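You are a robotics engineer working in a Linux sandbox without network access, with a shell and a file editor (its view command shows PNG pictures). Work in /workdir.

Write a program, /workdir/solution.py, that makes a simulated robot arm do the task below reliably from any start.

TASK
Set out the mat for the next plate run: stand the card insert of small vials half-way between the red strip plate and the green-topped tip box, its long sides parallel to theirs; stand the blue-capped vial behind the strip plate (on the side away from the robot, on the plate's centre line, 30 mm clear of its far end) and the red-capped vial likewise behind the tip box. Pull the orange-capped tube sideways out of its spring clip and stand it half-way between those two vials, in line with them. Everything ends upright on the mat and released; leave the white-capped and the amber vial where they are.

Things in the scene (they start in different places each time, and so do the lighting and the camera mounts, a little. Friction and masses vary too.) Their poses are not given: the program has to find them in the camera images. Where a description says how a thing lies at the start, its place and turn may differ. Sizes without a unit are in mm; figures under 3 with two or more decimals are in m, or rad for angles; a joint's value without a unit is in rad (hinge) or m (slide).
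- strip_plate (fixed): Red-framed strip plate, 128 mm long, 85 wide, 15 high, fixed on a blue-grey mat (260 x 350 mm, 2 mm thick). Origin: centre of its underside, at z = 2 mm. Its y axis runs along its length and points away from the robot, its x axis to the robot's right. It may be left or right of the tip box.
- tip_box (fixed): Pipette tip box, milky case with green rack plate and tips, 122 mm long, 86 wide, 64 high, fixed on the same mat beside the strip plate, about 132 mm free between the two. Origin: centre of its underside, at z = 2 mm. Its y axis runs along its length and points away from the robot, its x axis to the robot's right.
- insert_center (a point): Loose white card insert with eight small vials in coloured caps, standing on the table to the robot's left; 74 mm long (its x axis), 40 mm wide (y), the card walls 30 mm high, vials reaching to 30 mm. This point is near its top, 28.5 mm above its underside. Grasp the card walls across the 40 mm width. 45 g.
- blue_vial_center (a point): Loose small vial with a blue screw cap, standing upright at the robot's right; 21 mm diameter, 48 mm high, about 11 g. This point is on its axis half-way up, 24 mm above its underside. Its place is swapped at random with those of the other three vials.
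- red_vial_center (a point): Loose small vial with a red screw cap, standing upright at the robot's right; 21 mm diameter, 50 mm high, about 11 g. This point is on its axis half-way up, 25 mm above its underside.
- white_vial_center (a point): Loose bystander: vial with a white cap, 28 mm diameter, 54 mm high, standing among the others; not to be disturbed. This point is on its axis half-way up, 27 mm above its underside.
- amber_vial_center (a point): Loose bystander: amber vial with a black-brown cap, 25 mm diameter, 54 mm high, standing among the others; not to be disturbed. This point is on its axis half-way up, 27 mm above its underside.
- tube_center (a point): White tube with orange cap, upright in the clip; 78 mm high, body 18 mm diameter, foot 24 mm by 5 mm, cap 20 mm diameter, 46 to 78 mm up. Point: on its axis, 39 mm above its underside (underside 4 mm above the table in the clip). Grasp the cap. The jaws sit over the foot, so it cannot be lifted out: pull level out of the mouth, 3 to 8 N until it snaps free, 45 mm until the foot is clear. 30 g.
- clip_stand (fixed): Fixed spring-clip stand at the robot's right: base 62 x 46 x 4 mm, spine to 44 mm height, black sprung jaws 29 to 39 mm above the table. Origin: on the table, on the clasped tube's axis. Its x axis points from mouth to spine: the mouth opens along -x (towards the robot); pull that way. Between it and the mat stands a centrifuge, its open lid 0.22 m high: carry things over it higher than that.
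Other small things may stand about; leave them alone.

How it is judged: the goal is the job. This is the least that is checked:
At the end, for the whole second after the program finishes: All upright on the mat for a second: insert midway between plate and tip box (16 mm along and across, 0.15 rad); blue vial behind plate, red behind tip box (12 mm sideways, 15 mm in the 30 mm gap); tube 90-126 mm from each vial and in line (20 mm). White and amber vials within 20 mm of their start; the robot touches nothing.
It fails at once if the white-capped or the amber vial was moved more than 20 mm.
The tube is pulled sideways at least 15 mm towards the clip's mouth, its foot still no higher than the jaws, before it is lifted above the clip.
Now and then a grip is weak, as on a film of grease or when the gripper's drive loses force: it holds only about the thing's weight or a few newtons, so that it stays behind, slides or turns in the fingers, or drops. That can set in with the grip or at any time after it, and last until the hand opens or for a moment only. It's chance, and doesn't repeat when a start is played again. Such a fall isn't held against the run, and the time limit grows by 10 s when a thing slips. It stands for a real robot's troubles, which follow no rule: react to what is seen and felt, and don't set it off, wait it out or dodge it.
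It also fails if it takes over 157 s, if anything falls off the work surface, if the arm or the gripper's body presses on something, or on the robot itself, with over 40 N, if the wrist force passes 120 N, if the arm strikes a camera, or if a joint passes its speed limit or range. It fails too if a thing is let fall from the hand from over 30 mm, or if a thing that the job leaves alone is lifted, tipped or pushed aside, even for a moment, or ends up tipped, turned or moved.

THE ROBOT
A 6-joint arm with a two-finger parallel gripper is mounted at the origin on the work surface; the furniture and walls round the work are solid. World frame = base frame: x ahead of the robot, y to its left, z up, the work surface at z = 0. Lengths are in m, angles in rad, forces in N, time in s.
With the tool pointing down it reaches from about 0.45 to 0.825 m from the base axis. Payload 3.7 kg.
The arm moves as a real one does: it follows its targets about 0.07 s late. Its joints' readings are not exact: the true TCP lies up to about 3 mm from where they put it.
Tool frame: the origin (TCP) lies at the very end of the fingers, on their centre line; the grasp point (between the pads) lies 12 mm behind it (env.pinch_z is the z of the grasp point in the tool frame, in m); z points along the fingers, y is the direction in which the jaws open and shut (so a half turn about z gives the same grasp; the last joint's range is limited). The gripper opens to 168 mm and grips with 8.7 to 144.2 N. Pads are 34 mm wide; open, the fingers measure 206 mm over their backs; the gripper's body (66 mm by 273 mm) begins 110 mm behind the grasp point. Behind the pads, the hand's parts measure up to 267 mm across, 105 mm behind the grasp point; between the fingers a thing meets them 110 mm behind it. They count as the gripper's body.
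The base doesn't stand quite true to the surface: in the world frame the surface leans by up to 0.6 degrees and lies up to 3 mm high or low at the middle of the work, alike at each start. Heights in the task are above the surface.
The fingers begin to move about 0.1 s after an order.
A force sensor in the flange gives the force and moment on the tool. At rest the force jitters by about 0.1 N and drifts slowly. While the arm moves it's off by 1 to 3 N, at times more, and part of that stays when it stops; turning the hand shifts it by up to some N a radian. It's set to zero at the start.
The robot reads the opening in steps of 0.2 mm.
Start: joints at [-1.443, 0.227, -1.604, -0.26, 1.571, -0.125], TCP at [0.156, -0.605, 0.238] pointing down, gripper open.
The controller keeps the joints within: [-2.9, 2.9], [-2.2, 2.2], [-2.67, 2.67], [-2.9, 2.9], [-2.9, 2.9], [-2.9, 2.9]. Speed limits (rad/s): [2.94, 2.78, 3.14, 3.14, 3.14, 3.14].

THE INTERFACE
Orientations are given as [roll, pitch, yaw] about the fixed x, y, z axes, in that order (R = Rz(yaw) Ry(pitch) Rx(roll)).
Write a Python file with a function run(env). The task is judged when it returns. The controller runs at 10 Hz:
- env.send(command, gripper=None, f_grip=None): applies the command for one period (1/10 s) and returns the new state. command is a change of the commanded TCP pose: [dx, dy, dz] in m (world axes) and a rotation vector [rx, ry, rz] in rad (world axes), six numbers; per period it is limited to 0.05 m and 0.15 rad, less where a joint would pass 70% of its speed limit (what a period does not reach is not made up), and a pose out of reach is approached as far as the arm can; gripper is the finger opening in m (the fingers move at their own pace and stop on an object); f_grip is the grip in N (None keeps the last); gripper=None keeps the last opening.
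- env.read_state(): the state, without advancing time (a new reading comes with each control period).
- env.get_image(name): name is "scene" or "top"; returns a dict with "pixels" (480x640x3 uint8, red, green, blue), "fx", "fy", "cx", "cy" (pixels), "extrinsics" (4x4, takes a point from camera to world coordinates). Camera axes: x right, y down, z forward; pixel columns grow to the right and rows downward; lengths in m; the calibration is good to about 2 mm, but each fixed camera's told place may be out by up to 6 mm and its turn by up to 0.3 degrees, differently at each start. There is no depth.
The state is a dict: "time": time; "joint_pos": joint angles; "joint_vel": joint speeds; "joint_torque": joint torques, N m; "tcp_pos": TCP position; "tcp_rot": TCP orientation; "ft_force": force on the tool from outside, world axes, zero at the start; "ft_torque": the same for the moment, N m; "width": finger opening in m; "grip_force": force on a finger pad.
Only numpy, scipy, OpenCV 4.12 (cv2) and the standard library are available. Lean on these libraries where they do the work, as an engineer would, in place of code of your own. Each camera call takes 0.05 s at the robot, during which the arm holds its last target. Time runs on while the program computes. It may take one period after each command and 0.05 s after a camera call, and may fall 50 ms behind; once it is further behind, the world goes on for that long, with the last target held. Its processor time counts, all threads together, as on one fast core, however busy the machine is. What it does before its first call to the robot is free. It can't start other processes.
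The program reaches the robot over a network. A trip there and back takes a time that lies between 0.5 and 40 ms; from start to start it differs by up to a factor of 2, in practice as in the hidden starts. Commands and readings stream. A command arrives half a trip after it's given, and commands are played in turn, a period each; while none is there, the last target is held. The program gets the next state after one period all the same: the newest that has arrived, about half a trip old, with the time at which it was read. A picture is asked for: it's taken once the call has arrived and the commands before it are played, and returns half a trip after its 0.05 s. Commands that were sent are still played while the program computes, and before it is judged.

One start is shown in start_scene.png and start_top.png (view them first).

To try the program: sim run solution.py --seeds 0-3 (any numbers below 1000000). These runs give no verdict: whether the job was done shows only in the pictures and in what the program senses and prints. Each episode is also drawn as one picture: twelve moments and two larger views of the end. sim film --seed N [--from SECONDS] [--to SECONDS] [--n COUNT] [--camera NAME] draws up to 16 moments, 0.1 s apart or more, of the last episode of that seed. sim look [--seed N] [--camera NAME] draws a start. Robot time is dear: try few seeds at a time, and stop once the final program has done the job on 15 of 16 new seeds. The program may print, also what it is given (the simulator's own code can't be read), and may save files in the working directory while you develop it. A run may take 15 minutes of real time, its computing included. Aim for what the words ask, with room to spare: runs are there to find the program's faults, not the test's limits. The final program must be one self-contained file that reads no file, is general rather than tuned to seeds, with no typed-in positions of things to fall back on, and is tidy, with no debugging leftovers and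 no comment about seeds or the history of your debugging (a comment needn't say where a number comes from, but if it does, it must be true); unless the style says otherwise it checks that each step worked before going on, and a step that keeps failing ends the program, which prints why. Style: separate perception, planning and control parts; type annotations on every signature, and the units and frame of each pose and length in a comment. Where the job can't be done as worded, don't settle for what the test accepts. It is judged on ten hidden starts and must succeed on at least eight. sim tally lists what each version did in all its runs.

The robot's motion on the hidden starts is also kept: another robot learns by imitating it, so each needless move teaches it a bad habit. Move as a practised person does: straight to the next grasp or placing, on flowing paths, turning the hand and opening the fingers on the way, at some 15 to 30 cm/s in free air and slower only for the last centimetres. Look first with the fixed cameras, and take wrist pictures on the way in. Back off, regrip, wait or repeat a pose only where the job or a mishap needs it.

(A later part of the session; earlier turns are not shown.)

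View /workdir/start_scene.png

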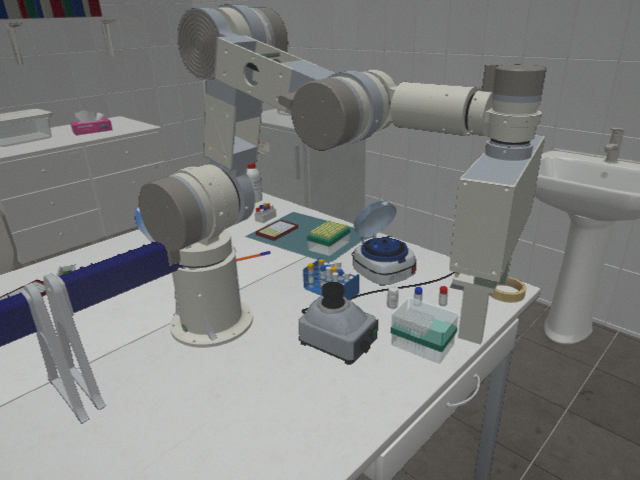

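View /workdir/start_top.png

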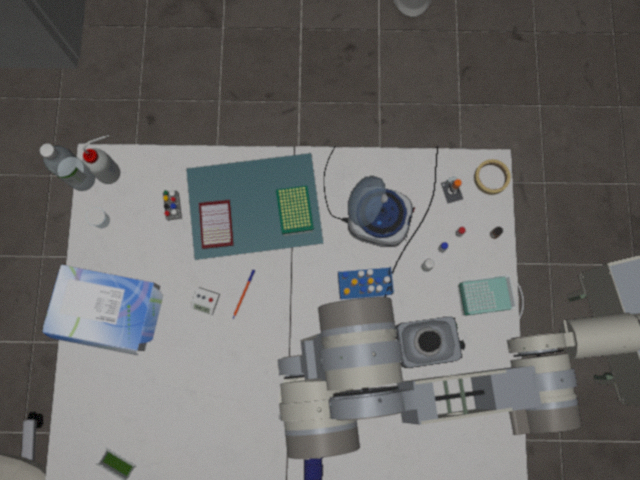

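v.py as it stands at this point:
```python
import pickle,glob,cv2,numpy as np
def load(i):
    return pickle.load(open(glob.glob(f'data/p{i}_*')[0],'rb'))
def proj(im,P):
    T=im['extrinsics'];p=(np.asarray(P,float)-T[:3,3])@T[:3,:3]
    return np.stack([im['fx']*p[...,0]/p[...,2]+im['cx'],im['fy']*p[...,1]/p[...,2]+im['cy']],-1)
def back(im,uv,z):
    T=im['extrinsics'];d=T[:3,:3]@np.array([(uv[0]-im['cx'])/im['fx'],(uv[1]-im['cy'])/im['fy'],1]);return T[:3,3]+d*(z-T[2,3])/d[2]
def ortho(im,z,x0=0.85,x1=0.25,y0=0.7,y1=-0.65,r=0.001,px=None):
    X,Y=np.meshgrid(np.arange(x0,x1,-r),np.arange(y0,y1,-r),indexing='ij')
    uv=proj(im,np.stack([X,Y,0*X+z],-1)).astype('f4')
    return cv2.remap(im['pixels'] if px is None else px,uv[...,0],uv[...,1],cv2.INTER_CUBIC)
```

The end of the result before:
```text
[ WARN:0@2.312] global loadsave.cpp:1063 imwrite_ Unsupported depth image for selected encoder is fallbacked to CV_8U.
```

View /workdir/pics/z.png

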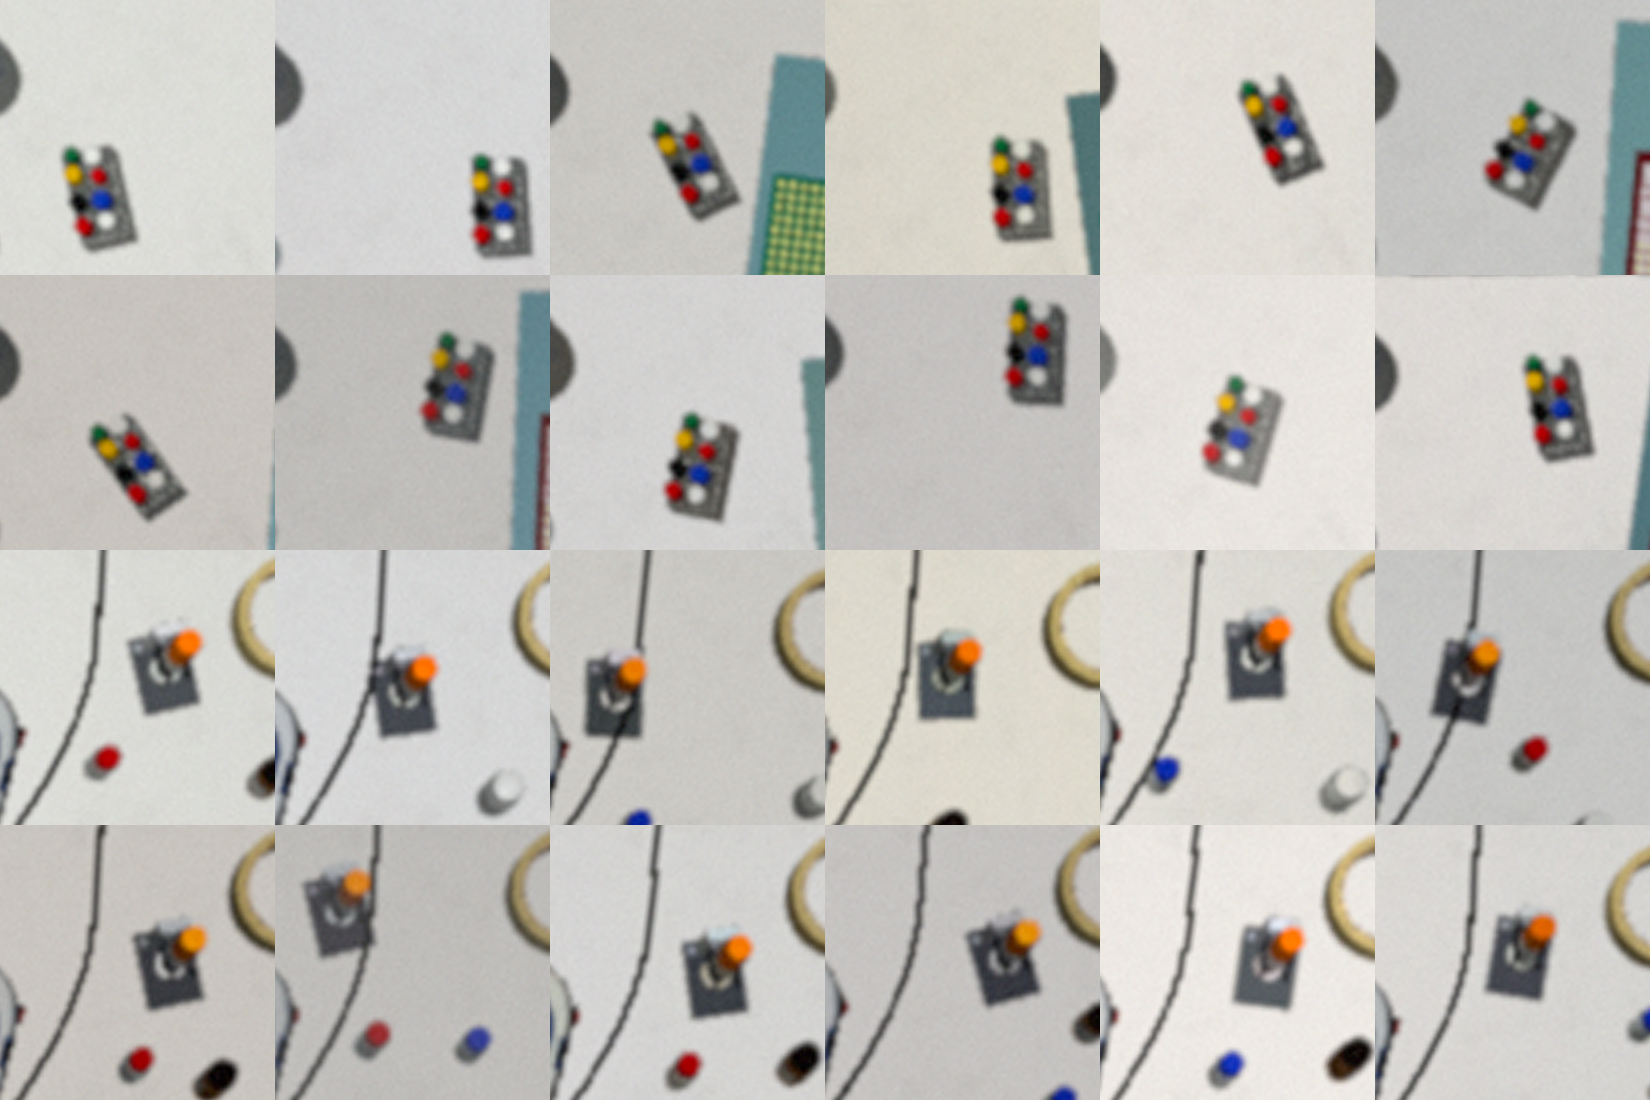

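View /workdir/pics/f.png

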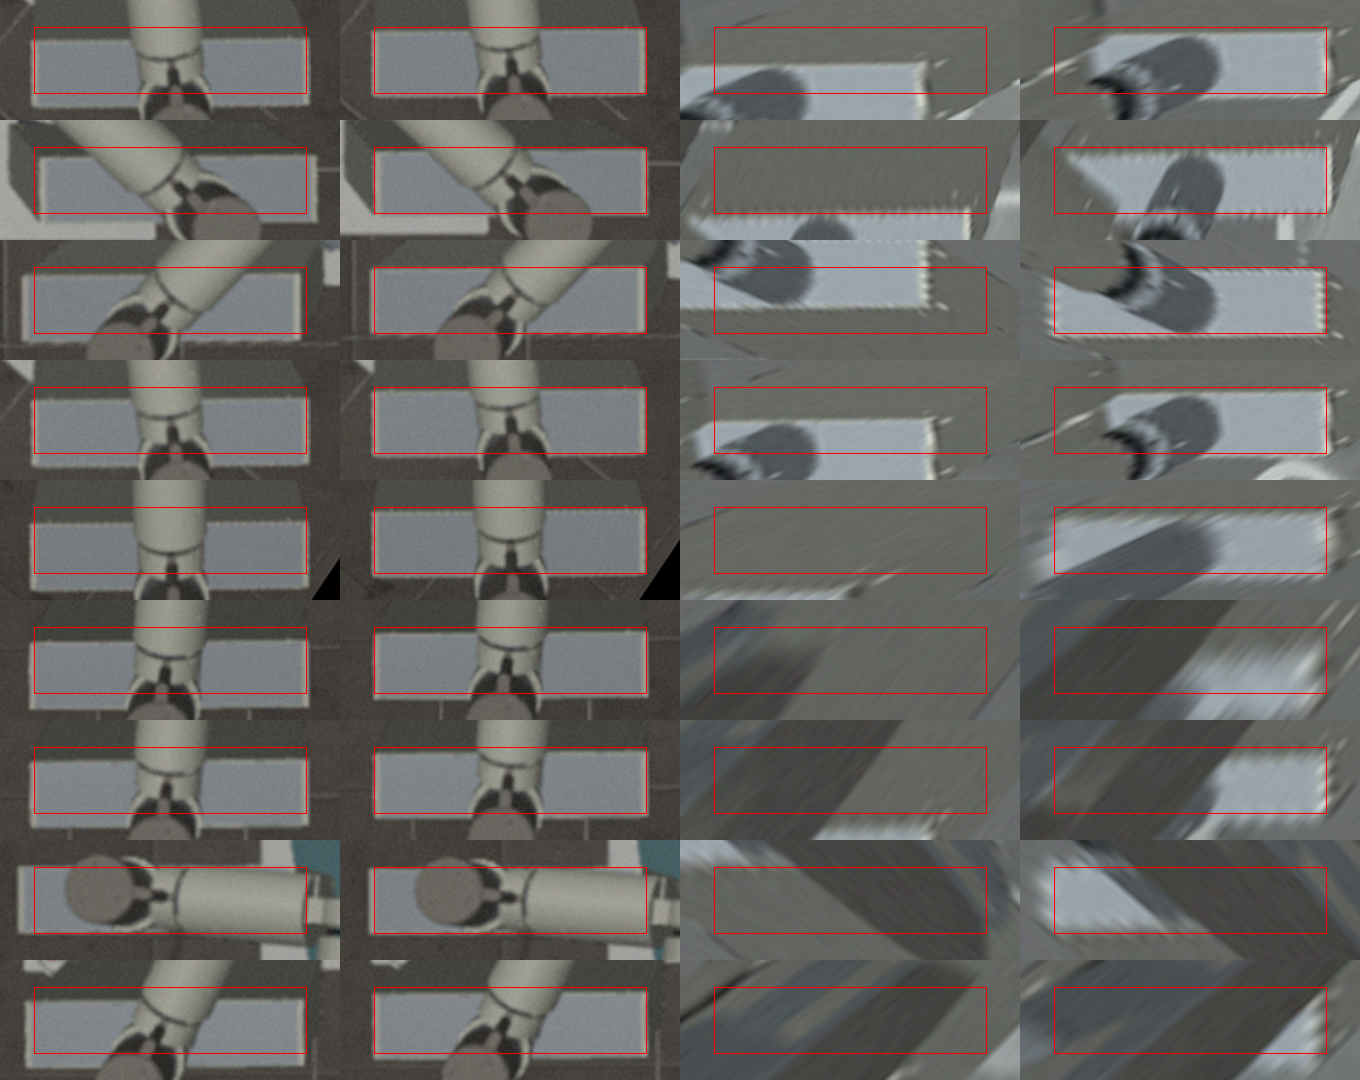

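```bash
cd /workdir; cat > probe3.py <<'E'
import numpy as np, pickle
from scipy.spatial.transform import Rotation as Ro
def run(env):
    s=env.read_state(); S=dict(p=s['tcp_pos'].copy(),R=Ro.from_euler('xyz',s['tcp_rot'])); out=[]; log=[]
    def snap():
        out.append(dict(s=env.read_state(),top=env.get_image('top'),scene=env.get_image('scene')))
    def go(x,y,z,yaw,w=0.0,wait=0):
        p,R=S['p'],S['R']
        q=np.array([x,y,z]);Q=Ro.from_euler('xyz',[np.pi,0,yaw]);rv=(Q*R.inv()).as_rotvec()
        n=int(max(np.linalg.norm(q-p)/.025,np.linalg.norm(rv)/.09,6));u=np.linspace(0,1,n+1);u=u*u*(3-2*u)
        for a,b in zip(u[:-1],u[1:]): log.append((None,env.send(np.r_[(q-p)*(b-a),rv*(b-a)],w)))
        S['p'],S['R']=q,Q
        for _ in range(wait): env.send(np.zeros(6))
    def touch(x,y,yaw):
        go(x,y,.12,yaw,wait=3);snap();go(x,y,.013,yaw,wait=3);f0=env.read_state()['ft_force'][2];L=[]
        for i in range(30):
            s=env.send([0,0,-.0008,0,0,0]);S['p']=S['p']-[0,0,.0008];L.append((round(S['p'][2]*1e3,1),round(s['tcp_pos'][2]*1e3,2),round(s['ft_force'][2]-f0,1)))
            if L[-1][2]>3:break
        print(x,y,np.array(L[-3:]).tolist());snap();go(x,y,.12,yaw)
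    snap();go(.4,-.49,.2,-.9);touch(.4,-.49,-.9);go(.33,-.25,.13,-.9,wait=4);print(env.read_state()['tcp_pos'],env.read_state()['joint_pos']);snap()
    go(.55,-.35,.2,0);touch(.65,-.22,0);go(.65,.1,.2,0);touch(.4,.44,0);go(.65,.42,.2,-1.4);touch(.65,.42,-1.4)
    pickle.dump((out,log),open('data/t%d.pkl'%int(out[0]['top']['extrinsics'][0,3]*1e6),'wb'))
E
sim run probe3.py --seeds 1-3
```

```text
seed 1: ran (26.22 s)
  peaks (forces smoothed over 0.04 s; joint_speed as a share of its limit): {'wrist_N': 52.78, 'joint_speed': 0.42}
  printed:
    0.4 -0.49 [[3.4, 4.87, -0.7], [2.6, 4.04, -0.6], [1.8, 3.3, 10.7]]
    [ 0.32915678 -0.24994434  0.12872097] [-0.83884871 -0.26661929 -2.45818826 -0.61739533  1.57018529  0.06160681]
    0.65 -0.22 [[2.6, 4.06, -0.7], [1.8, 3.24, -0.5], [1.0, 2.72, 29.4]]
    0.4 0.44 [[-2.2, -0.76, 0.0], [-3.0, -1.55, 0.1], [-3.8, -1.98, 44.2]]
    0.65 0.42 [[-0.6, 0.84, -0.1], [-1.4, 0.04, 0.2], [-2.2, -0.66, 9.4]]
seed 2: ran (26.22 s)
  peaks (forces smoothed over 0.04 s; joint_speed as a share of its limit): {'wrist_N': 52.79, 'joint_speed': 0.42}
  printed:
    0.4 -0.49 [[3.4, 4.85, 0.5], [2.6, 4.04, 0.2], [1.8, 3.3, 11.6]]
    [ 0.32913964 -0.24995703  0.1287182 ] [-0.83890628 -0.2666364  -2.45820969 -0.61739913  1.57019211  0.06158497]
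    0.65 -0.22 [[2.6, 4.07, -0.2], [1.8, 3.24, -0.2], [1.0, 2.75, 30.0]]
    0.4 0.44 [[-2.2, -0.76, -0.2], [-3.0, -1.57, -0.3], [-3.8, -1.98, 43.8]]
    0.65 0.42 [[-0.6, 0.85, -0.3], [-1.4, 0.05, 0.0], [-2.2, -0.67, 9.2]]
seed 3: ran (26.22 s)
  peaks (forces smoothed over 0.04 s; joint_speed as a share of its limit): {'wrist_N': 52.72, 'joint_speed': 0.42}
  printed:
    0.4 -0.49 [[3.4, 4.85, 0.1], [2.6, 4.05, 0.1], [1.8, 3.3, 10.7]]
    [ 0.32913784 -0.24994842  0.12871278] [-0.83886958 -0.26662243 -2.45819503 -0.61736857  1.57015867  0.06161586]
    0.65 -0.22 [[2.6, 4.07, -0.1], [1.8, 3.26, -0.4], [1.0, 2.74, 29.6]]
    0.4 0.44 [[-2.2, -0.76, 0.2], [-3.0, -1.56, 0.2], [-3.8, -2.01, 44.0]]
    0.65 0.42 [[-0.6, 0.84, -0.0], [-1.4, 0.06, -0.2], [-2.2, -0.65, 8.6]]
seed 1 drawn, picture: /workdir/pics/film_16_1.png
seed 2 drawn, picture: /workdir/pics/film_16_2.png
seed 3 drawn, picture: /workdir/pics/film_16_3.png
3 run
```

```bash
cd /workdir; python3 -c "
from v import *
out,log=pickle.load(open(glob.glob('data/h*')[0],'rb'))
A=[]
for n,k in (('scene',9),('top',0)):
  im=out[k][n];c=proj(im,[.58,.56,.08]);K=8
  M=np.array([[K,0,450-K*c[0]],[0,K,450-K*c[1]]]);a=cv2.warpAffine(im['pixels'][...,::-1],M,(900,900),flags=cv2.INTER_CUBIC)
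  a=cv2.convertScaleAbs(a,alpha=1.4)
  for z in np.arange(0,.23,.02):
    u=(proj(im,[.6,.582,z])*K+M[:,2]).round().astype(int).tolist();cv2.circle(a,u,2,(0,255,0),-1);cv2.putText(a,'%d'%round(z*1e3),u,0,.4,(0,255,255))
  A.append(a)
cv2.imwrite('pics/z.png',np.hstack(A))
"
```

View /workdir/pics/z.png

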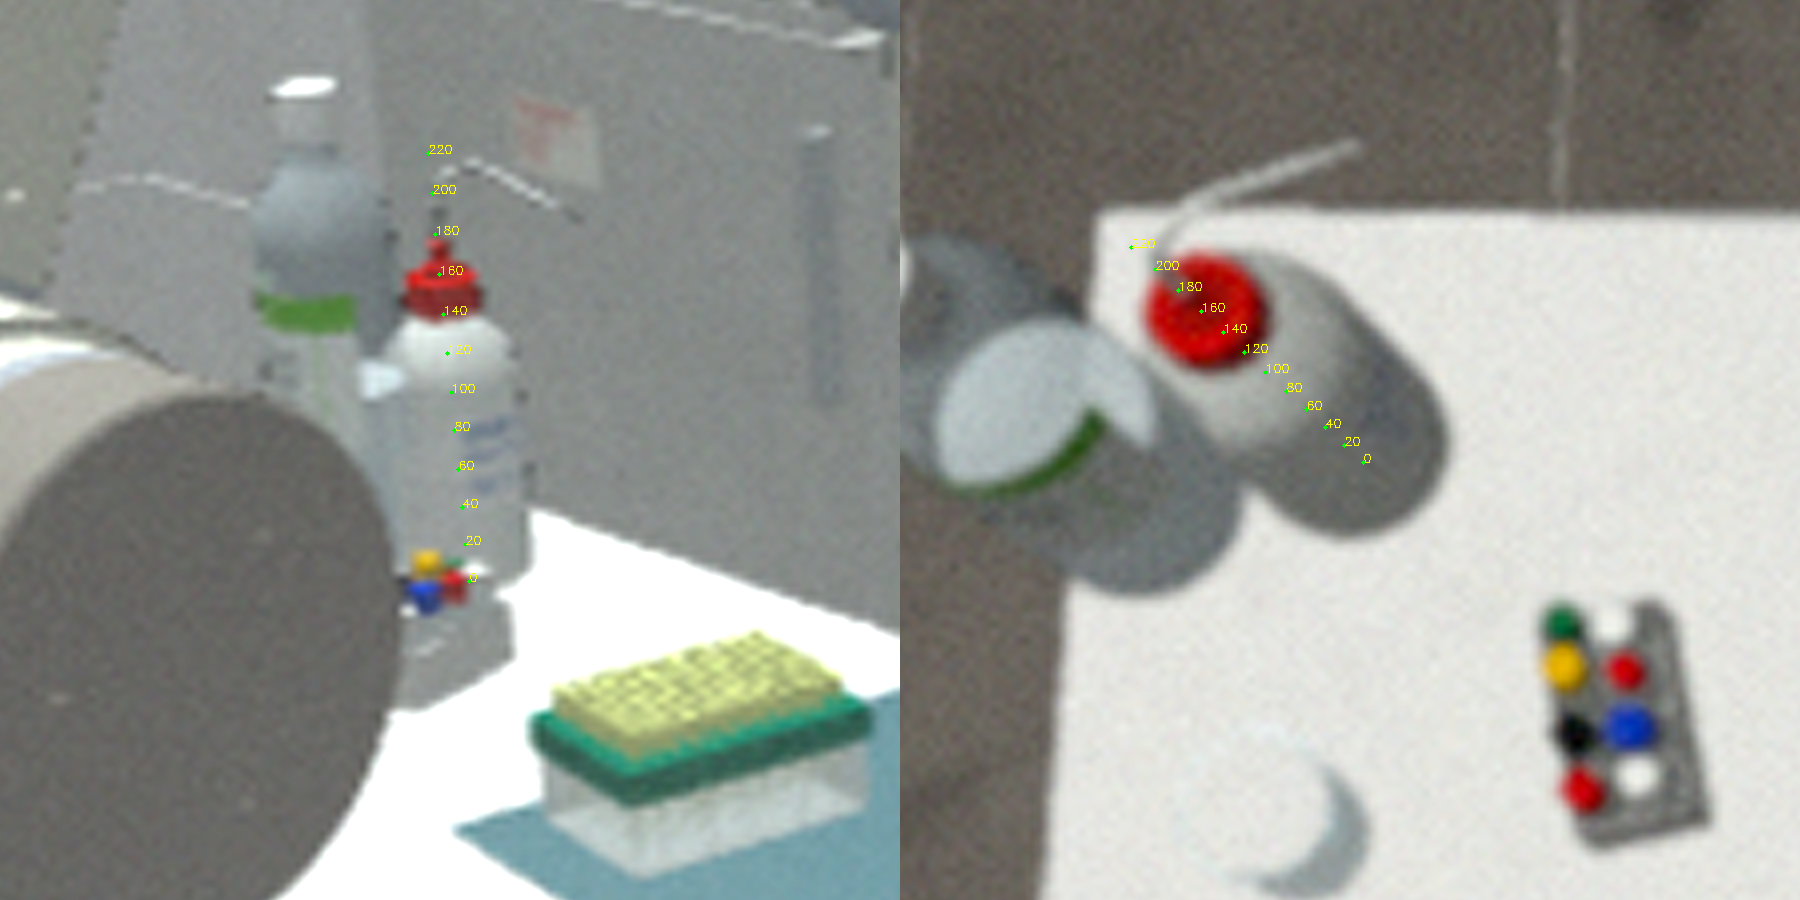

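```bash
cd /workdir; cat > k.py <<'E'
from v import *
from scipy.optimize import least_squares
L=[]
for f in glob.glob('data/[ht]*'): L+=[s for _,s in pickle.load(open(f,'rb'))[1]]
q=np.array([s['joint_pos'] for s in L]);P=np.array([s['tcp_pos'] for s in L])
def fk(a):
    a1,d1,L2,L3,d4,d5,d6=a
    t2=q[:,1];t3=t2-q[:,2];t4=t3+q[:,3]
    r=a1+L2*np.sin(t2)+L3*np.sin(t3)+d5*np.sin(t4)+d6*np.cos(t4)*np.sin(q[:,4])
    z=d1+L2*np.cos(t2)+L3*np.cos(t3)+d5*np.cos(t4)-d6*np.sin(t4)*np.sin(q[:,4])
    l=d4+0*r
    return np.c_[r*np.cos(q[:,0])-l*np.sin(q[:,0]),r*np.sin(q[:,0])+l*np.cos(q[:,0]),z]
r=least_squares(lambda a:(fk(a)-P).ravel(),[0,.3,.35,.35,.08,.2,.36]);print(r.x.round(4),np.abs(r.fun).max(),r.fun.std())
E
python3 k.py
```

```text
[0.     0.3096 0.3346 0.3257 0.0778 0.2302 0.3134] 0.0006580397405382132 0.00014903387331097786
```

```bash
cd /workdir; cat > part1.py <<'E'
"""Set out the mat: two vials, the card insert and the clipped tube.

Units are m, rad, N and s.  Two frames are used, both with the axes of the robot's base:
  * seen frame:  where the top camera puts things, going by its told mount;
  * robot frame: where the arm's own readings put them.
Things are found and grasps are planned in the seen frame.  The top face of the gripper
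serves as a calibration target that ties the seen frame to the robot frame.
"""
from __future__ import annotations

from collections.abc import Callable, Iterable
from dataclasses import dataclass, replace
from typing import Any

import cv2
import numpy as np
from numpy.typing import ArrayLike, NDArray
from scipy import ndimage
from scipy.optimize import least_squares, minimize
from scipy.spatial.transform import Rotation

cv2.setNumThreads(1)

Array = NDArray[Any]


class Failure(Exception):
    """The job cannot go on; the message says why."""


# ======================================================================================
# What is known beforehand: the robot and the shapes of the things
# ======================================================================================

PERIOD = 0.1                            # s, control period
SHOULDER_HEIGHT = 0.3096                # m, above the base
UPPER_ARM, FOREARM = 0.3346, 0.3257     # m
WRIST_OFFSET, WRIST_LINK = 0.0778, 0.2302   # m, to the left of the arm's plane, and along it
TOOL_LENGTH = 0.3134                    # m, wrist centre to TCP
PAD_WIDTH, FINGER_THICKNESS = 0.034, 0.019  # m, along tool x and y
BODY_SIZE = (0.066, 0.273)              # m, gripper body along tool x and y
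BODY_NEAR, BODY_FAR = 0.117, 0.260      # m behind the TCP: its underside and its top face
PANEL_SIZE = (0.062, 0.261)             # m, blue-grey panel in that top face, tool x and y

MAT_THICKNESS = 0.002                   # m
PLATE_SIZE, PLATE_TOP = (0.128, 0.085), 0.017   # m; tops are heights above the surface
BOX_SIZE, BOX_TOP = (0.122, 0.086), 0.066       # m
TIP_FIELD = (0.108, 0.072)              # m, the 12 x 8 tips in the box
CLIP_BASE, CLIP_BASE_TOP = (0.062, 0.046), 0.004    # m
CLIP_TOP = 0.044                        # m
LID_TOP = 0.22                          # m, the centrifuge's open lid
CLUTTER_TOP = 0.11                      # m, bound on the racks and boxes round the work
VIAL_GAP = 0.030                        # m, between a vial and the plate or box before it

# Coloured caps of the insert: colour, then x and y in m in the insert's own frame.
INSERT_CAPS = (("blue", -0.004, -0.008), ("yellow", 0.013, 0.011), ("green", 0.028, 0.010),
               ("red", 0.011, -0.009), ("red", -0.028, 0.010))


@dataclass(frozen=True)
class Kind:
    """A thing to be moved.  Lengths in m; heights are above its underside."""
    name: str
    colour: str | None      # of its cap; None for the insert
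    length: float           # of its footprint
    width: float            # of its footprint
    height: float
    cap_height: float       # where the coloured patch seen from above is centred
    grip_width: float
    tip_height: float       # of the finger tips when it is grasped upright
    grip_force: float       # N


BLUE_VIAL = Kind("blue vial", "blue", 0.021, 0.021, 0.048, 0.044, 0.021, 0.015, 15.0)
RED_VIAL = Kind("red vial", "red", 0.021, 0.021, 0.050, 0.046, 0.021, 0.015, 15.0)
TUBE = Kind("tube", "orange", 0.024, 0.024, 0.078, 0.071, 0.020, 0.052, 30.0)
INSERT = Kind("insert", None, 0.074, 0.040, 0.030, 0.029, 0.040, 0.009, 20.0)


def surface_z(xy: ArrayLike) -> Array:
    """Height (m, robot frame) of the bench at xy (m): a plane, measured by touching it."""
    xy = np.asarray(xy)
    return -0.0008 + 0.004 * xy[..., 0] - 0.0054 * xy[..., 1]


def above(xy: ArrayLike, height: ArrayLike) -> Array:
    """The points (m) that lie `height` (m) above the bench at xy (m)."""
    xy = np.asarray(xy, float)[..., :2]
    return np.concatenate([xy, (surface_z(xy) + height)[..., None]], axis=-1)


def heading(yaw: float) -> Array:
    """Horizontal unit vector at `yaw` (rad) from the x axis."""
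    return np.array([np.cos(yaw), np.sin(yaw)])


def turn(yaw: float) -> Array:
    """2 x 2 matrix that turns by `yaw` (rad)."""
    return np.column_stack([heading(yaw), heading(yaw + np.pi / 2)])


def wrap(angle: ArrayLike, period: float = 2 * np.pi) -> Array:
    """`angle` (rad) brought into the interval of length `period` round zero."""
    return (np.asarray(angle) + period / 2) % period - period / 2


@dataclass(frozen=True)
class Spot:
    """Where a thing is, or is to go."""
    xy: Array               # m, seen frame: its centre
    yaw: float = 0.0        # rad: its long axis; foot to cap for a vial or tube that lies
    floor: float = 0.0      # m above the bench: what it rests on
    lying: bool = False


@dataclass(frozen=True)
class Pose:
    """A pose of the hand; with no tilt it points straight down."""
    pos: Array              # m: the TCP, in the frame that its user names
    yaw: float              # rad: heading of tool x; the jaws close at right angles to it
    tilt: float = 0.0       # rad about the jaws' axis; positive leans the body towards `yaw`

    @property
    def rotation(self) -> Rotation:
        return Rotation.from_euler("xyz", [np.pi, self.tilt, self.yaw])

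    def moved(self, shift: ArrayLike) -> Pose:
        """This pose shifted by `shift` (m, base axes)."""
        return replace(self, pos=self.pos + np.asarray(shift))


def arm_joints(pose: Pose) -> Array | None:
    """The first five joint angles (rad) for `pose` (robot frame); None if out of reach."""
    axis = pose.rotation.apply([0, 0, 1])
    wrist = pose.pos - TOOL_LENGTH * axis
    radius = np.hypot(wrist[0], wrist[1])
    if radius < 2 * WRIST_OFFSET:
        return None
    swing = np.arctan2(wrist[1], wrist[0]) - np.arcsin(WRIST_OFFSET / radius)
    out, side = axis[:2] @ turn(swing)
    link = np.arctan2(-axis[2], out)        # the wrist link's angle from the vertical
    r = wrist[:2] @ heading(swing) - WRIST_LINK * np.sin(link)
    z = wrist[2] - SHOULDER_HEIGHT - WRIST_LINK * np.cos(link)
    cosine = (r * r + z * z - UPPER_ARM ** 2 - FOREARM ** 2) / (2 * UPPER_ARM * FOREARM)
    if abs(cosine) > 1 or r < 0:
        return None
    elbow = np.arccos(cosine)
    shoulder = np.arctan2(r, z) - np.arctan2(FOREARM * np.sin(elbow), UPPER_ARM + FOREARM * cosine)
    return np.array([swing, shoulder, -elbow, link - shoulder - elbow, np.arccos(side)])


def arm_capsules(pose: Pose) -> list[tuple[Array, Array, float]]:
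    """Capsules (end, end, radius; m, robot frame) that enclose the arm, wrist link first."""
    joints = arm_joints(pose)
    if joints is None:
        return []
    swing, upper = joints[:2]
    fore = upper - joints[2]
    out, left = np.append(heading(swing), 0), np.append(heading(swing + np.pi / 2), 0)
    up = np.array([0, 0, 1.0])
    shoulder = SHOULDER_HEIGHT * up
    elbow = shoulder + UPPER_ARM * (np.sin(upper) * out + np.cos(upper) * up)
    pitch = elbow + FOREARM * (np.sin(fore) * out + np.cos(fore) * up)
    tool = pose.rotation.apply
    wrist = pose.pos + tool([0, 0, -TOOL_LENGTH])
    capsules = [(pitch + WRIST_OFFSET * left, wrist, 0.045),
                (wrist, wrist + tool([0, 0, -0.09]), 0.045),
                (pitch - 0.04 * left, pitch + 0.07 * left, 0.065),
                (elbow, pitch, 0.06),
                (elbow - 0.02 * left, elbow + 0.10 * left, 0.085),
                (shoulder - 0.06 * left, elbow, 0.10)]
    for back in (0.14, 0.19, 0.24):
        capsules.append((pose.pos + tool([0, -0.12, -back]), pose.pos + tool([0, 0.12, -back]), 0.045))
    return capsules + [(pose.pos, wrist, 0.04)]


# ======================================================================================
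# Perception
# ======================================================================================

CELL = 0.002                            # m, side of a cell of the bench map
MAP_CORNER = np.array([0.10, -0.62])    # m, seen frame: cell (0, 0); rows run along x
MAP_SHAPE = (350, 670)
MAP_XY = MAP_CORNER + CELL * np.moveaxis(np.indices(MAP_SHAPE), 0, -1)

# Colour classes: hue and its tolerance in degrees, and least chroma (bench white is 1).
COLOURS = {"red": (358, 15, 0.15), "orange": (27, 13, 0.30), "yellow": (52, 14, 0.18),
           "green": (145, 24, 0.10), "mat": (182, 32, 0.05), "blue": (232, 18, 0.18)}


def cell_of(xy: ArrayLike) -> tuple[Array, Array]:
    """Row and column of the map cells at xy (m, seen frame)."""
    index = np.rint((np.asarray(xy)[..., :2] - MAP_CORNER) / CELL).astype(int)
    index = np.clip(index, 0, np.array(MAP_SHAPE) - 1)
    return index[..., 0], index[..., 1]


def disc(diameter: float) -> Array:
    """Round structuring element of about `diameter` (m) on the map."""
    cells = 2 * int(diameter / CELL / 2) + 1
    return cv2.getStructuringElement(cv2.MORPH_ELLIPSE, (cells, cells))


def morph(mask: Array, operation: int, diameter: float) -> Array:
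    """An OpenCV morphological operation on a map mask, with a disc of `diameter` (m)."""
    return cv2.morphologyEx(mask.astype(np.uint8), operation, disc(diameter)).astype(bool)


def hull_mask(points: Array) -> Array:
    """Map mask of the convex hull of `points` (m, seen frame)."""
    rows, columns = cell_of(points)
    mask = np.zeros(MAP_SHAPE, np.uint8)
    cv2.fillConvexPoly(mask, cv2.convexHull(np.column_stack([columns, rows]).astype(np.int32)), 1)
    return mask.astype(bool)


def corners(spot: Spot, size: ArrayLike) -> Array:
    """Corners (m, seen frame) of a rectangle of `size` (m) at `spot`."""
    signs = np.array([[1, 1], [1, -1], [-1, -1], [-1, 1]])
    return spot.xy + (signs * np.asarray(size) / 2) @ turn(spot.yaw).T


def largest(mask: Array, what: str) -> Array:
    """The largest connected part of `mask`, which should be `what`."""
    labels, count = ndimage.label(mask)
    if count == 0:
        raise Failure(f"the top camera does not show the {what}")
    return labels == 1 + np.argmax(np.bincount(labels.ravel())[1:])


class Picture:
    """One or more frames of a fixed camera, averaged, with the camera's told geometry."""

    def __init__(self, frames: list[dict[str, Any]]) -> None:
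        first = frames[0]
        self.rgb = sum(frame["pixels"].astype(np.float32) for frame in frames) / len(frames)
        self.focal = np.array([first["fx"], first["fy"]])       # pixels
        self.centre = np.array([first["cx"], first["cy"]])      # pixels
        self.axes = np.asarray(first["extrinsics"])[:3, :3]     # camera to seen frame
        self.eye = np.asarray(first["extrinsics"])[:3, 3]       # m, seen frame

    def sample(self, points: Array) -> Array:
        """Colours at a 2-D array of points (m, seen frame)."""
        local = (points - self.eye) @ self.axes
        pixels = (self.focal * local[..., :2] / local[..., 2:] + self.centre).astype(np.float32)
        return cv2.remap(self.rgb, pixels, None, cv2.INTER_LINEAR, borderMode=cv2.BORDER_REPLICATE)

    def slide(self, points: Array, height: float) -> Array:
        """xy (m) where the sight lines through `points` (m) pass `height` (m) above the bench."""
        rays = points - self.eye
        share = (surface_z(points) + height - self.eye[2]) / rays[..., 2]
        return self.eye[:2] + rays[..., :2] * share[..., None]

    def hidden(self, points: Array, capsules: Iterable[tuple[Array, Array, float]]) -> Array:
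        """Which of `points` (m, n x 3) lie in line with any of the capsules."""
        rays = points - self.eye
        rays = rays / np.linalg.norm(rays, axis=-1, keepdims=True)
        covered = np.zeros(len(points), bool)
        for start, end, radius in capsules:
            beads = np.linspace(start, end, 12) - self.eye
            misses = np.sum(beads ** 2, axis=1) - (rays @ beads.T) ** 2
            covered |= misses.min(axis=1) < radius ** 2
        return covered


@dataclass(frozen=True)
class Blob:
    """A patch of one colour on the bench map."""
    point: Array            # m, seen frame: its centroid, on the bench
    area: float             # m^2
    cells: Array            # m, seen frame: xy of its cells


class BenchMap:
    """The top picture laid onto the bench plane and balanced so that the bench is white."""
    POINTS = above(MAP_XY, 0.0)

    def __init__(self, picture: Picture, white: Array | None = None) -> None:
        self.picture = picture
        rgb = picture.sample(self.POINTS)
        self.white = self._bench_colour(rgb) if white is None else white
        self.rgb = rgb / self.white
        self.grey = cv2.cvtColor(self.rgb, cv2.COLOR_RGB2GRAY)
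        self.hue, saturation, value = cv2.split(cv2.cvtColor(self.rgb, cv2.COLOR_RGB2HSV))
        self.chroma = saturation * value

    @staticmethod
    def _bench_colour(rgb: Array) -> Array:
        """The bare bench's colour in each cell: a smooth fit to the cells that show it."""
        x, y = np.moveaxis(MAP_XY.astype(np.float32), -1, 0)
        basis = np.stack([np.ones_like(x), x, y, x * y, y * y], axis=-1)
        terms, colours = basis[::6, ::6].reshape(-1, 5), rgb[::6, ::6].reshape(-1, 3)
        fitted = np.percentile(colours, 75, axis=0)
        for tolerance in (0.15, 0.08, 0.05):
            bare = np.abs(colours / fitted - 1).max(axis=1) < tolerance
            weights = np.linalg.lstsq(terms[bare], colours[bare], rcond=None)[0]
            fitted = terms @ weights
        return (basis @ weights).astype(np.float32)

    def mask(self, colour: str) -> Array:
        """The cells of one colour class."""
        hue, tolerance, chroma = COLOURS[colour]
        off = np.abs(self.hue - hue)
        return (np.minimum(off, 360 - off) < tolerance) & (self.chroma > chroma)

    def bare(self) -> Array:
        """The cells that look like the bare bench."""
        return (np.abs(self.grey - 1) < 0.10) & (self.chroma < 0.12)

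    def blobs(self, mask: Array, least: float, most: float) -> list[Blob]:
        """The patches of `mask` with an area between `least` and `most` (m^2)."""
        count, labels, stats, _ = cv2.connectedComponentsWithStats(mask.astype(np.uint8))
        found = []
        for label in range(1, count):
            left, top, width, height, cells = stats[label]
            if least < cells * CELL ** 2 < most:
                window = np.s_[top:top + height, left:left + width]
                inside = labels[window] == label
                xy = MAP_XY[window][inside]
                centroid = np.average(xy, axis=0, weights=self.chroma[window][inside])
                found.append(Blob(above(centroid, 0.0), cells * CELL ** 2, xy))
        return found

    def silhouette(self, spot: Spot, size: ArrayLike, top: float, margin: float) -> Array:
        """Map mask of a box of `size` and height `top` at `spot`, grown by `margin` (all m)."""
        foot = corners(spot, np.asarray(size) + 2 * margin)
        return hull_mask(np.vstack([foot, self.picture.slide(above(foot, top), 0.0)]))


def fit_rectangle(feature: Callable[[Array], Array], guess: Spot, size: ArrayLike,
                  reach: float, yaws: ArrayLike,
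                  usable: Callable[[Array], Array] | None = None) -> tuple[Spot, float]:
    """Fit a rectangle of `size` (m) so that `feature` falls most steeply across its outline.

    `feature` and `usable` take xy points (m).  The search covers `reach` (m) round the
    guess and the turns `yaws` (rad) from it.  Also returns the mean fall across the outline.
    """
    outline = corners(Spot(np.zeros(2)), size)
    points, normals = [], []
    for start, end in zip(outline, np.roll(outline, -1, axis=0)):
        side = np.linspace(start, end, int(np.linalg.norm(end - start) / 0.003))[1:-1]
        points.append(side)
        normals.append(np.tile((start + end) / np.linalg.norm(start + end), (len(side), 1)))
    points, normals = np.vstack(points), np.vstack(normals)
    if usable is not None:
        keep = usable(guess.xy + points @ turn(guess.yaw).T)
        points, normals = points[keep], normals[keep]
    if len(points) < 20:
        return guess, 0.0
    probes = np.vstack([points - 0.002 * normals, points + 0.002 * normals])

    def fall(shifts: Array, yaw: float) -> Array:
        values = feature(guess.xy + shifts[:, None] + probes @ turn(guess.yaw + yaw).T)
        return (values[:, :len(points)] - values[:, len(points):]).mean(axis=1)

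    steps = np.arange(-reach, reach + 1e-6, 0.002)
    shifts = np.stack(np.meshgrid(steps, steps), axis=-1).reshape(-1, 2)
    scores = np.array([fall(shifts, yaw) for yaw in yaws])
    best_yaw, best_shift = np.unravel_index(scores.argmax(), scores.shape)
    start = np.append(shifts[best_shift], yaws[best_yaw])
    simplex = start + np.vstack([np.zeros(3), np.diag([0.001, 0.001, 0.015])])
    fit = minimize(lambda p: -fall(p[None, :2], p[2])[0], start, method="Nelder-Mead",
                   options={"initial_simplex": simplex, "xatol": 3e-4, "fatol": np.inf})
    return replace(guess, xy=guess.xy + fit.x[:2], yaw=guess.yaw + fit.x[2]), -fit.fun


def fit_top(view: BenchMap, mask: Array, weights: ArrayLike, size: ArrayLike, top: float) -> Spot:
    """Pose of the rectangular top (`size`, at height `top`; m) that `mask` roughly covers.

    `weights` mixes red, green and blue into the feature that sets it off from its surround.
    """
    points = view.picture.slide(BenchMap.POINTS[mask], top)
    centre, _, degrees = cv2.minAreaRect(points.astype(np.float32))
    guess = Spot(np.array(centre), float(wrap(np.radians(degrees), np.pi / 2)))
    return fit_rectangle(lambda xy: view.picture.sample(above(xy, top)) @ weights,
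                         guess, size, 0.004, (0.0,))[0]


def find_insert(view: BenchMap) -> Spot | None:
    """The upright insert, found by the pattern of its coloured caps."""
    caps = {colour: np.array([view.picture.slide(blob.point, INSERT.cap_height)
                              for blob in view.blobs(view.mask(colour), 25e-6, 330e-6)]).reshape(-1, 2)
            for colour in ("blue", "yellow", "green", "red")}
    if not all(len(caps[colour]) for colour in ("blue", "yellow", "red")):
        return None
    model = np.array([cap[1:] for cap in INSERT_CAPS])

    def aligned(own: Array, seen: Array) -> Spot:
        cross = (own - own.mean(axis=0)).T @ (seen - seen.mean(axis=0))
        yaw = np.arctan2(cross[0, 1] - cross[1, 0], np.trace(cross))
        return Spot(seen.mean(axis=0) - turn(yaw) @ own.mean(axis=0), yaw)

    best, most = None, 3
    for blue in caps["blue"]:
        spans = np.linalg.norm(caps["yellow"] - blue, axis=1)
        for yellow in caps["yellow"][np.abs(spans - np.linalg.norm(model[1] - model[0])) < 0.004]:
            trial = aligned(model[:2], np.array([blue, yellow]))
            pairs = [(own, cap) for (colour, *_), own in zip(INSERT_CAPS, model) for cap in caps[colour]
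                     if np.linalg.norm(trial.xy + turn(trial.yaw) @ own - cap) < 0.005]
            if len(pairs) > most:
                best, most = aligned(*np.swapaxes(pairs, 0, 1)), len(pairs)
    return best


def find_lone_cap(view: BenchMap, kind: Kind, left_limit: float) -> Spot:
    """The upright vial or tube that stands by itself at y < `left_limit` (m, seen frame)."""
    bare = view.bare()
    ring = np.array([0.028 * heading(angle) for angle in np.linspace(0, 2 * np.pi, 24, endpoint=False)])
    scored = [(bare[cell_of(blob.point[:2] + ring)].mean() * view.chroma[cell_of(blob.point)], blob)
              for blob in view.blobs(view.mask(kind.colour), 130e-6, 900e-6)
              if blob.point[1] < left_limit]
    if not scored:
        raise Failure(f"the top camera does not show the {kind.name}")
    blob = max(scored, key=lambda pair: pair[0])[1]
    floor = CLIP_BASE_TOP if kind is TUBE else 0.0
    return Spot(view.picture.slide(blob.point, floor + kind.cap_height), floor=floor)


def find_clip(view: BenchMap, tube: Spot) -> Spot:
    """The clip stand's origin and heading (mouth to spine), from its dark base."""
    def darkness(xy: Array) -> Array:
        return -view.picture.sample(above(xy, CLIP_BASE_TOP)).mean(axis=-1)

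    base, _ = fit_rectangle(darkness, tube, CLIP_BASE, 0.008, np.arange(-0.7, 0.71, 0.07))
    return replace(tube, yaw=base.yaw)


def sight_hand(picture: Picture, hand: Pose) -> tuple[Array, Array] | None:
    """Centre of the gripper's top panel (m) in the robot frame and in the seen frame."""
    centre = hand.pos + [0, 0, BODY_FAR]

    def on_panel(xy: Array) -> Array:
        return np.concatenate([xy, np.full_like(xy[..., :1], centre[2])], axis=-1)

    def blueness(xy: Array) -> Array:
        return picture.sample(on_panel(xy)) @ np.array([-0.7, -0.3, 1.0], np.float32)

    def visible(xy: Array) -> Array:
        return ~picture.hidden(on_panel(xy), arm_capsules(hand)[:3])

    panel, contrast = fit_rectangle(blueness, Spot(centre[:2], hand.yaw), PANEL_SIZE, 0.016, (0.0,), visible)
    if contrast < 4.0 or abs(panel.yaw - hand.yaw) > 0.04:
        return None
    return centre, on_panel(panel.xy)


class Calibration:
    """The error of the top camera's told mount, estimated from sightings of the hand."""
    SPREAD = np.array([0.003] * 3 + [0.0026] * 3)   # m and rad: expected error of place and turn
    NOISE = 0.0008                                  # m: of one sighting

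    def __init__(self, eye: Array) -> None:
        self.eye = eye                              # m, seen frame
        self.error = np.zeros(6)
        self.sightings: list[tuple[Array, Array]] = []

    def _corrected(self, seen: Array, error: Array) -> Array:
        eye = self.eye + error[:3]
        rays = Rotation.from_rotvec(error[3:]).apply(seen - self.eye)
        return eye + rays * ((seen[..., 2] - eye[2]) / rays[..., 2])[..., None]

    def add(self, robot: Array, seen: Array) -> None:
        """Take in one point (m) known in both frames."""
        self.sightings.append((robot, seen))
        robots, seens = np.swapaxes(self.sightings, 0, 1)

        def residuals(scaled: Array) -> Array:
            misses = self._corrected(seens, scaled * self.SPREAD) - robots
            return np.concatenate([misses[:, :2].ravel() / self.NOISE, scaled])

        self.error = least_squares(residuals, self.error / self.SPREAD, xtol=1e-3).x * self.SPREAD

    def to_robot(self, pose: Pose) -> Pose:
        """A pose in the seen frame, given in the robot frame."""
        return replace(pose, pos=self._corrected(pose.pos, self.error))


class Survey:
    """The bench as it is at the start: fixed things, loose things, and obstacle heights."""

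    def __init__(self, view: BenchMap) -> None:
        self.view = view
        teal = largest(morph(view.mask("mat") & ~view.mask("green"), cv2.MORPH_OPEN, 0.014), "mat")
        self.mat = hull_mask(MAP_XY[teal])
        near_mat = morph(self.mat, cv2.MORPH_DILATE, 0.02)
        frame = largest(morph(view.mask("red") & near_mat, cv2.MORPH_CLOSE, 0.01), "strip plate")
        tips = largest(morph(self._tips() & near_mat, cv2.MORPH_CLOSE, 0.014), "tip box")
        self.plate = fit_top(view, frame, (0.3, -0.65, -0.65), PLATE_SIZE, PLATE_TOP)
        self.box = fit_top(view, tips, (1.0, 0.0, -1.0), TIP_FIELD, BOX_TOP)

        right_edge = MAP_XY[self.mat][:, 1].min()
        self.spots = {kind: find_lone_cap(view, kind, right_edge - 0.15)
                      for kind in (BLUE_VIAL, RED_VIAL, TUBE)}
        insert = find_insert(view)
        if insert is None:
            raise Failure("the top camera does not show the insert")
        self.spots[INSERT] = insert
        self.clip = find_clip(view, self.spots[TUBE])

        self.loose = np.any([view.silhouette(spot, (kind.length, kind.width), kind.height, 0.005)
                             for kind, spot in self.spots.items()], axis=0)
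        self._map_heights()

    def _tips(self) -> Array:
        """The cells that show the yellowish tips on their green rack."""
        red, green, blue = cv2.split(self.view.rgb)
        return (red - blue > 0.08) & (green > red + 0.02)

    def _map_heights(self) -> None:
        """Bound the height (m) of what stands in each cell, leaving out the things to move."""
        view = self.view
        bare = view.bare()
        known = morph(self.mat, cv2.MORPH_DILATE, 0.012) | self.loose
        known |= view.silhouette(self.box, BOX_SIZE, BOX_TOP, 0.005)
        known |= view.silhouette(self.clip, CLIP_BASE, CLIP_TOP, 0.008)
        taken = morph(~bare & ~known, cv2.MORPH_OPEN, 0.010)        # cables and seams are flat
        taken = morph(taken, cv2.MORPH_CLOSE, 0.014)

        # A cell can only hold something as high as its sight lines stay on the silhouette.
        self.heights = np.zeros(MAP_SHAPE, np.float32)
        eye = view.picture.eye
        nadir = ((eye[:2] - MAP_CORNER) / CELL)[::-1]
        standing = taken.copy()
        for height in np.arange(0.02, LID_TOP + 0.01, 0.02):
            self.heights[standing] = height
            shrink = 1 - height / eye[2]
            warp = np.column_stack([shrink * np.eye(2), (1 - shrink) * nadir])
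            standing &= cv2.warpAffine(taken.astype(np.uint8), warp, MAP_SHAPE[::-1],
                                       flags=cv2.INTER_NEAREST).astype(bool)

        # Left of the mat stand bottles; elsewhere only the centrifuge's lid is tall.
        mat_y = MAP_XY[self.mat][:, 1]
        bench = hull_mask(MAP_XY[largest(morph(bare, cv2.MORPH_CLOSE, 0.02), "bench")])
        self.bench = bench
        self.heights[~bench] = 0.0
        low = MAP_XY[..., 1] < mat_y.max()
        self.heights[low] = np.minimum(self.heights[low], CLUTTER_TOP)
        between = (MAP_XY[..., 1] < mat_y.min() + 0.02) & (MAP_XY[..., 1] > self.clip.xy[1]) & bench
        between &= MAP_XY[..., 0] > min(self.plate.xy[0], self.box.xy[0]) - 0.08
        self.centrifuge = hull_mask(MAP_XY[largest(morph(taken & between, cv2.MORPH_OPEN, 0.04), "centrifuge")])
        self.heights[self.centrifuge & taken] = np.maximum(self.heights[self.centrifuge & taken], 0.06)
        red, _, blue = cv2.split(view.rgb)
        pale_blue = self.centrifuge & (blue - red > 0.04) & (red > 0.25) & (red > 0.55 * blue)
        lid = BenchMap.POINTS[largest(morph(pale_blue, cv2.MORPH_OPEN, 0.02), "centrifuge's lid")]
        self.heights[hull_mask(np.vstack([view.picture.slide(lid, z) for z in (CLUTTER_TOP, LID_TOP)]))] = LID_TOP

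        # A pale cap does not show against the bench, so small things are filled out.
        for blob in view.blobs(taken & bench, 100e-6, 2000e-6):
            self.heights[morph(hull_mask(blob.cells), cv2.MORPH_DILATE, 0.006)] = 0.056
        for spot, size, top in ((self.plate, PLATE_SIZE, PLATE_TOP), (self.box, BOX_SIZE, BOX_TOP),
                                (self.clip, CLIP_BASE, CLIP_BASE_TOP),
                                (replace(self.clip, xy=self.clip.xy + 0.008 * heading(self.clip.yaw)),
                                 (0.040, 0.034), CLIP_TOP)):
            self.heights[hull_mask(corners(spot, size))] = top
E
cat > t1.py <<'E'
from v import load,pickle,glob
from part1 import *
import part1,time
A=[]
for i in range(12):
    d=load(i);t=time.process_time();view=BenchMap(Picture(d['top']));t1=time.process_time()
    try:S=Survey(view)
    except Failure as e: print(i,e);continue
    t2=time.process_time()
    dd=(S.box.xy-S.plate.xy)@turn((S.box.yaw+S.plate.yaw)/2)
    base,_=fit_rectangle(lambda xy:-view.picture.sample(above(xy,.004)).mean(-1),S.spots[TUBE],CLIP_BASE,.008,np.arange(-.7,.71,.07))
    print(i,'t %.3f %.3f'%(t1-t,t2-t1),'yaw',round(S.plate.yaw,3),round(S.box.yaw,3),(dd*1e3).round(1),'clip',round(S.clip.yaw,2),((base.xy-S.clip.xy)@turn(base.yaw)*1e3).round(1),[(s.xy.round(3).tolist(),round(float(s.yaw),2)) for s in S.spots.values()])
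    a=np.clip(view.rgb[...,::-1]*200,0,255).astype('uint8').copy()
    h=cv2.applyColorMap((S.heights/.22*255).astype('uint8'),cv2.COLORMAP_JET);m=S.heights>0;a[m]=a[m]*.5+h[m]*.5
    for k,s in S.spots.items():
        r,c=cell_of(corners(s,(k.length,k.width)));cv2.polylines(a,[np.c_[c,r]],True,(255,0,255))
    A.append(a[::-1,::-1][40:])
cv2.imwrite('pics/z.png',np.vstack([np.hstack(A[j:j+3]) for j in range(0,len(A)-2,3)]))
E
OMP_NUM_THREADS=1 python3 t1.py
```

View /workdir/pics/z.png

```text
0 the top camera does not show the insert
1 the top camera does not show the insert
2 the top camera does not show the insert
3 the top camera does not show the insert
4 the top camera does not show the insert
5 the top camera does not show the insert
6 the top camera does not show the insert
7 the top camera does not show the insert
8 the top camera does not show the insert
9 the top camera does not show the insert
10 the top camera does not show the insert
11 the top camera does not show the insert
Traceback (most recent call last):
  File "/workdir/t1.py", line 18, in <module>
    cv2.imwrite('pics/z.png',np.vstack([np.hstack(A[j:j+3]) for j in range(0,len(A)-2,3)]))
                             ~~~~~~~~~^^^^^^^^^^^^^^^^^^^^^^^^^^^^^^^^^^^^^^^^^^^^^^^^^^^^
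ValueError: need at least one array to concatenate
```

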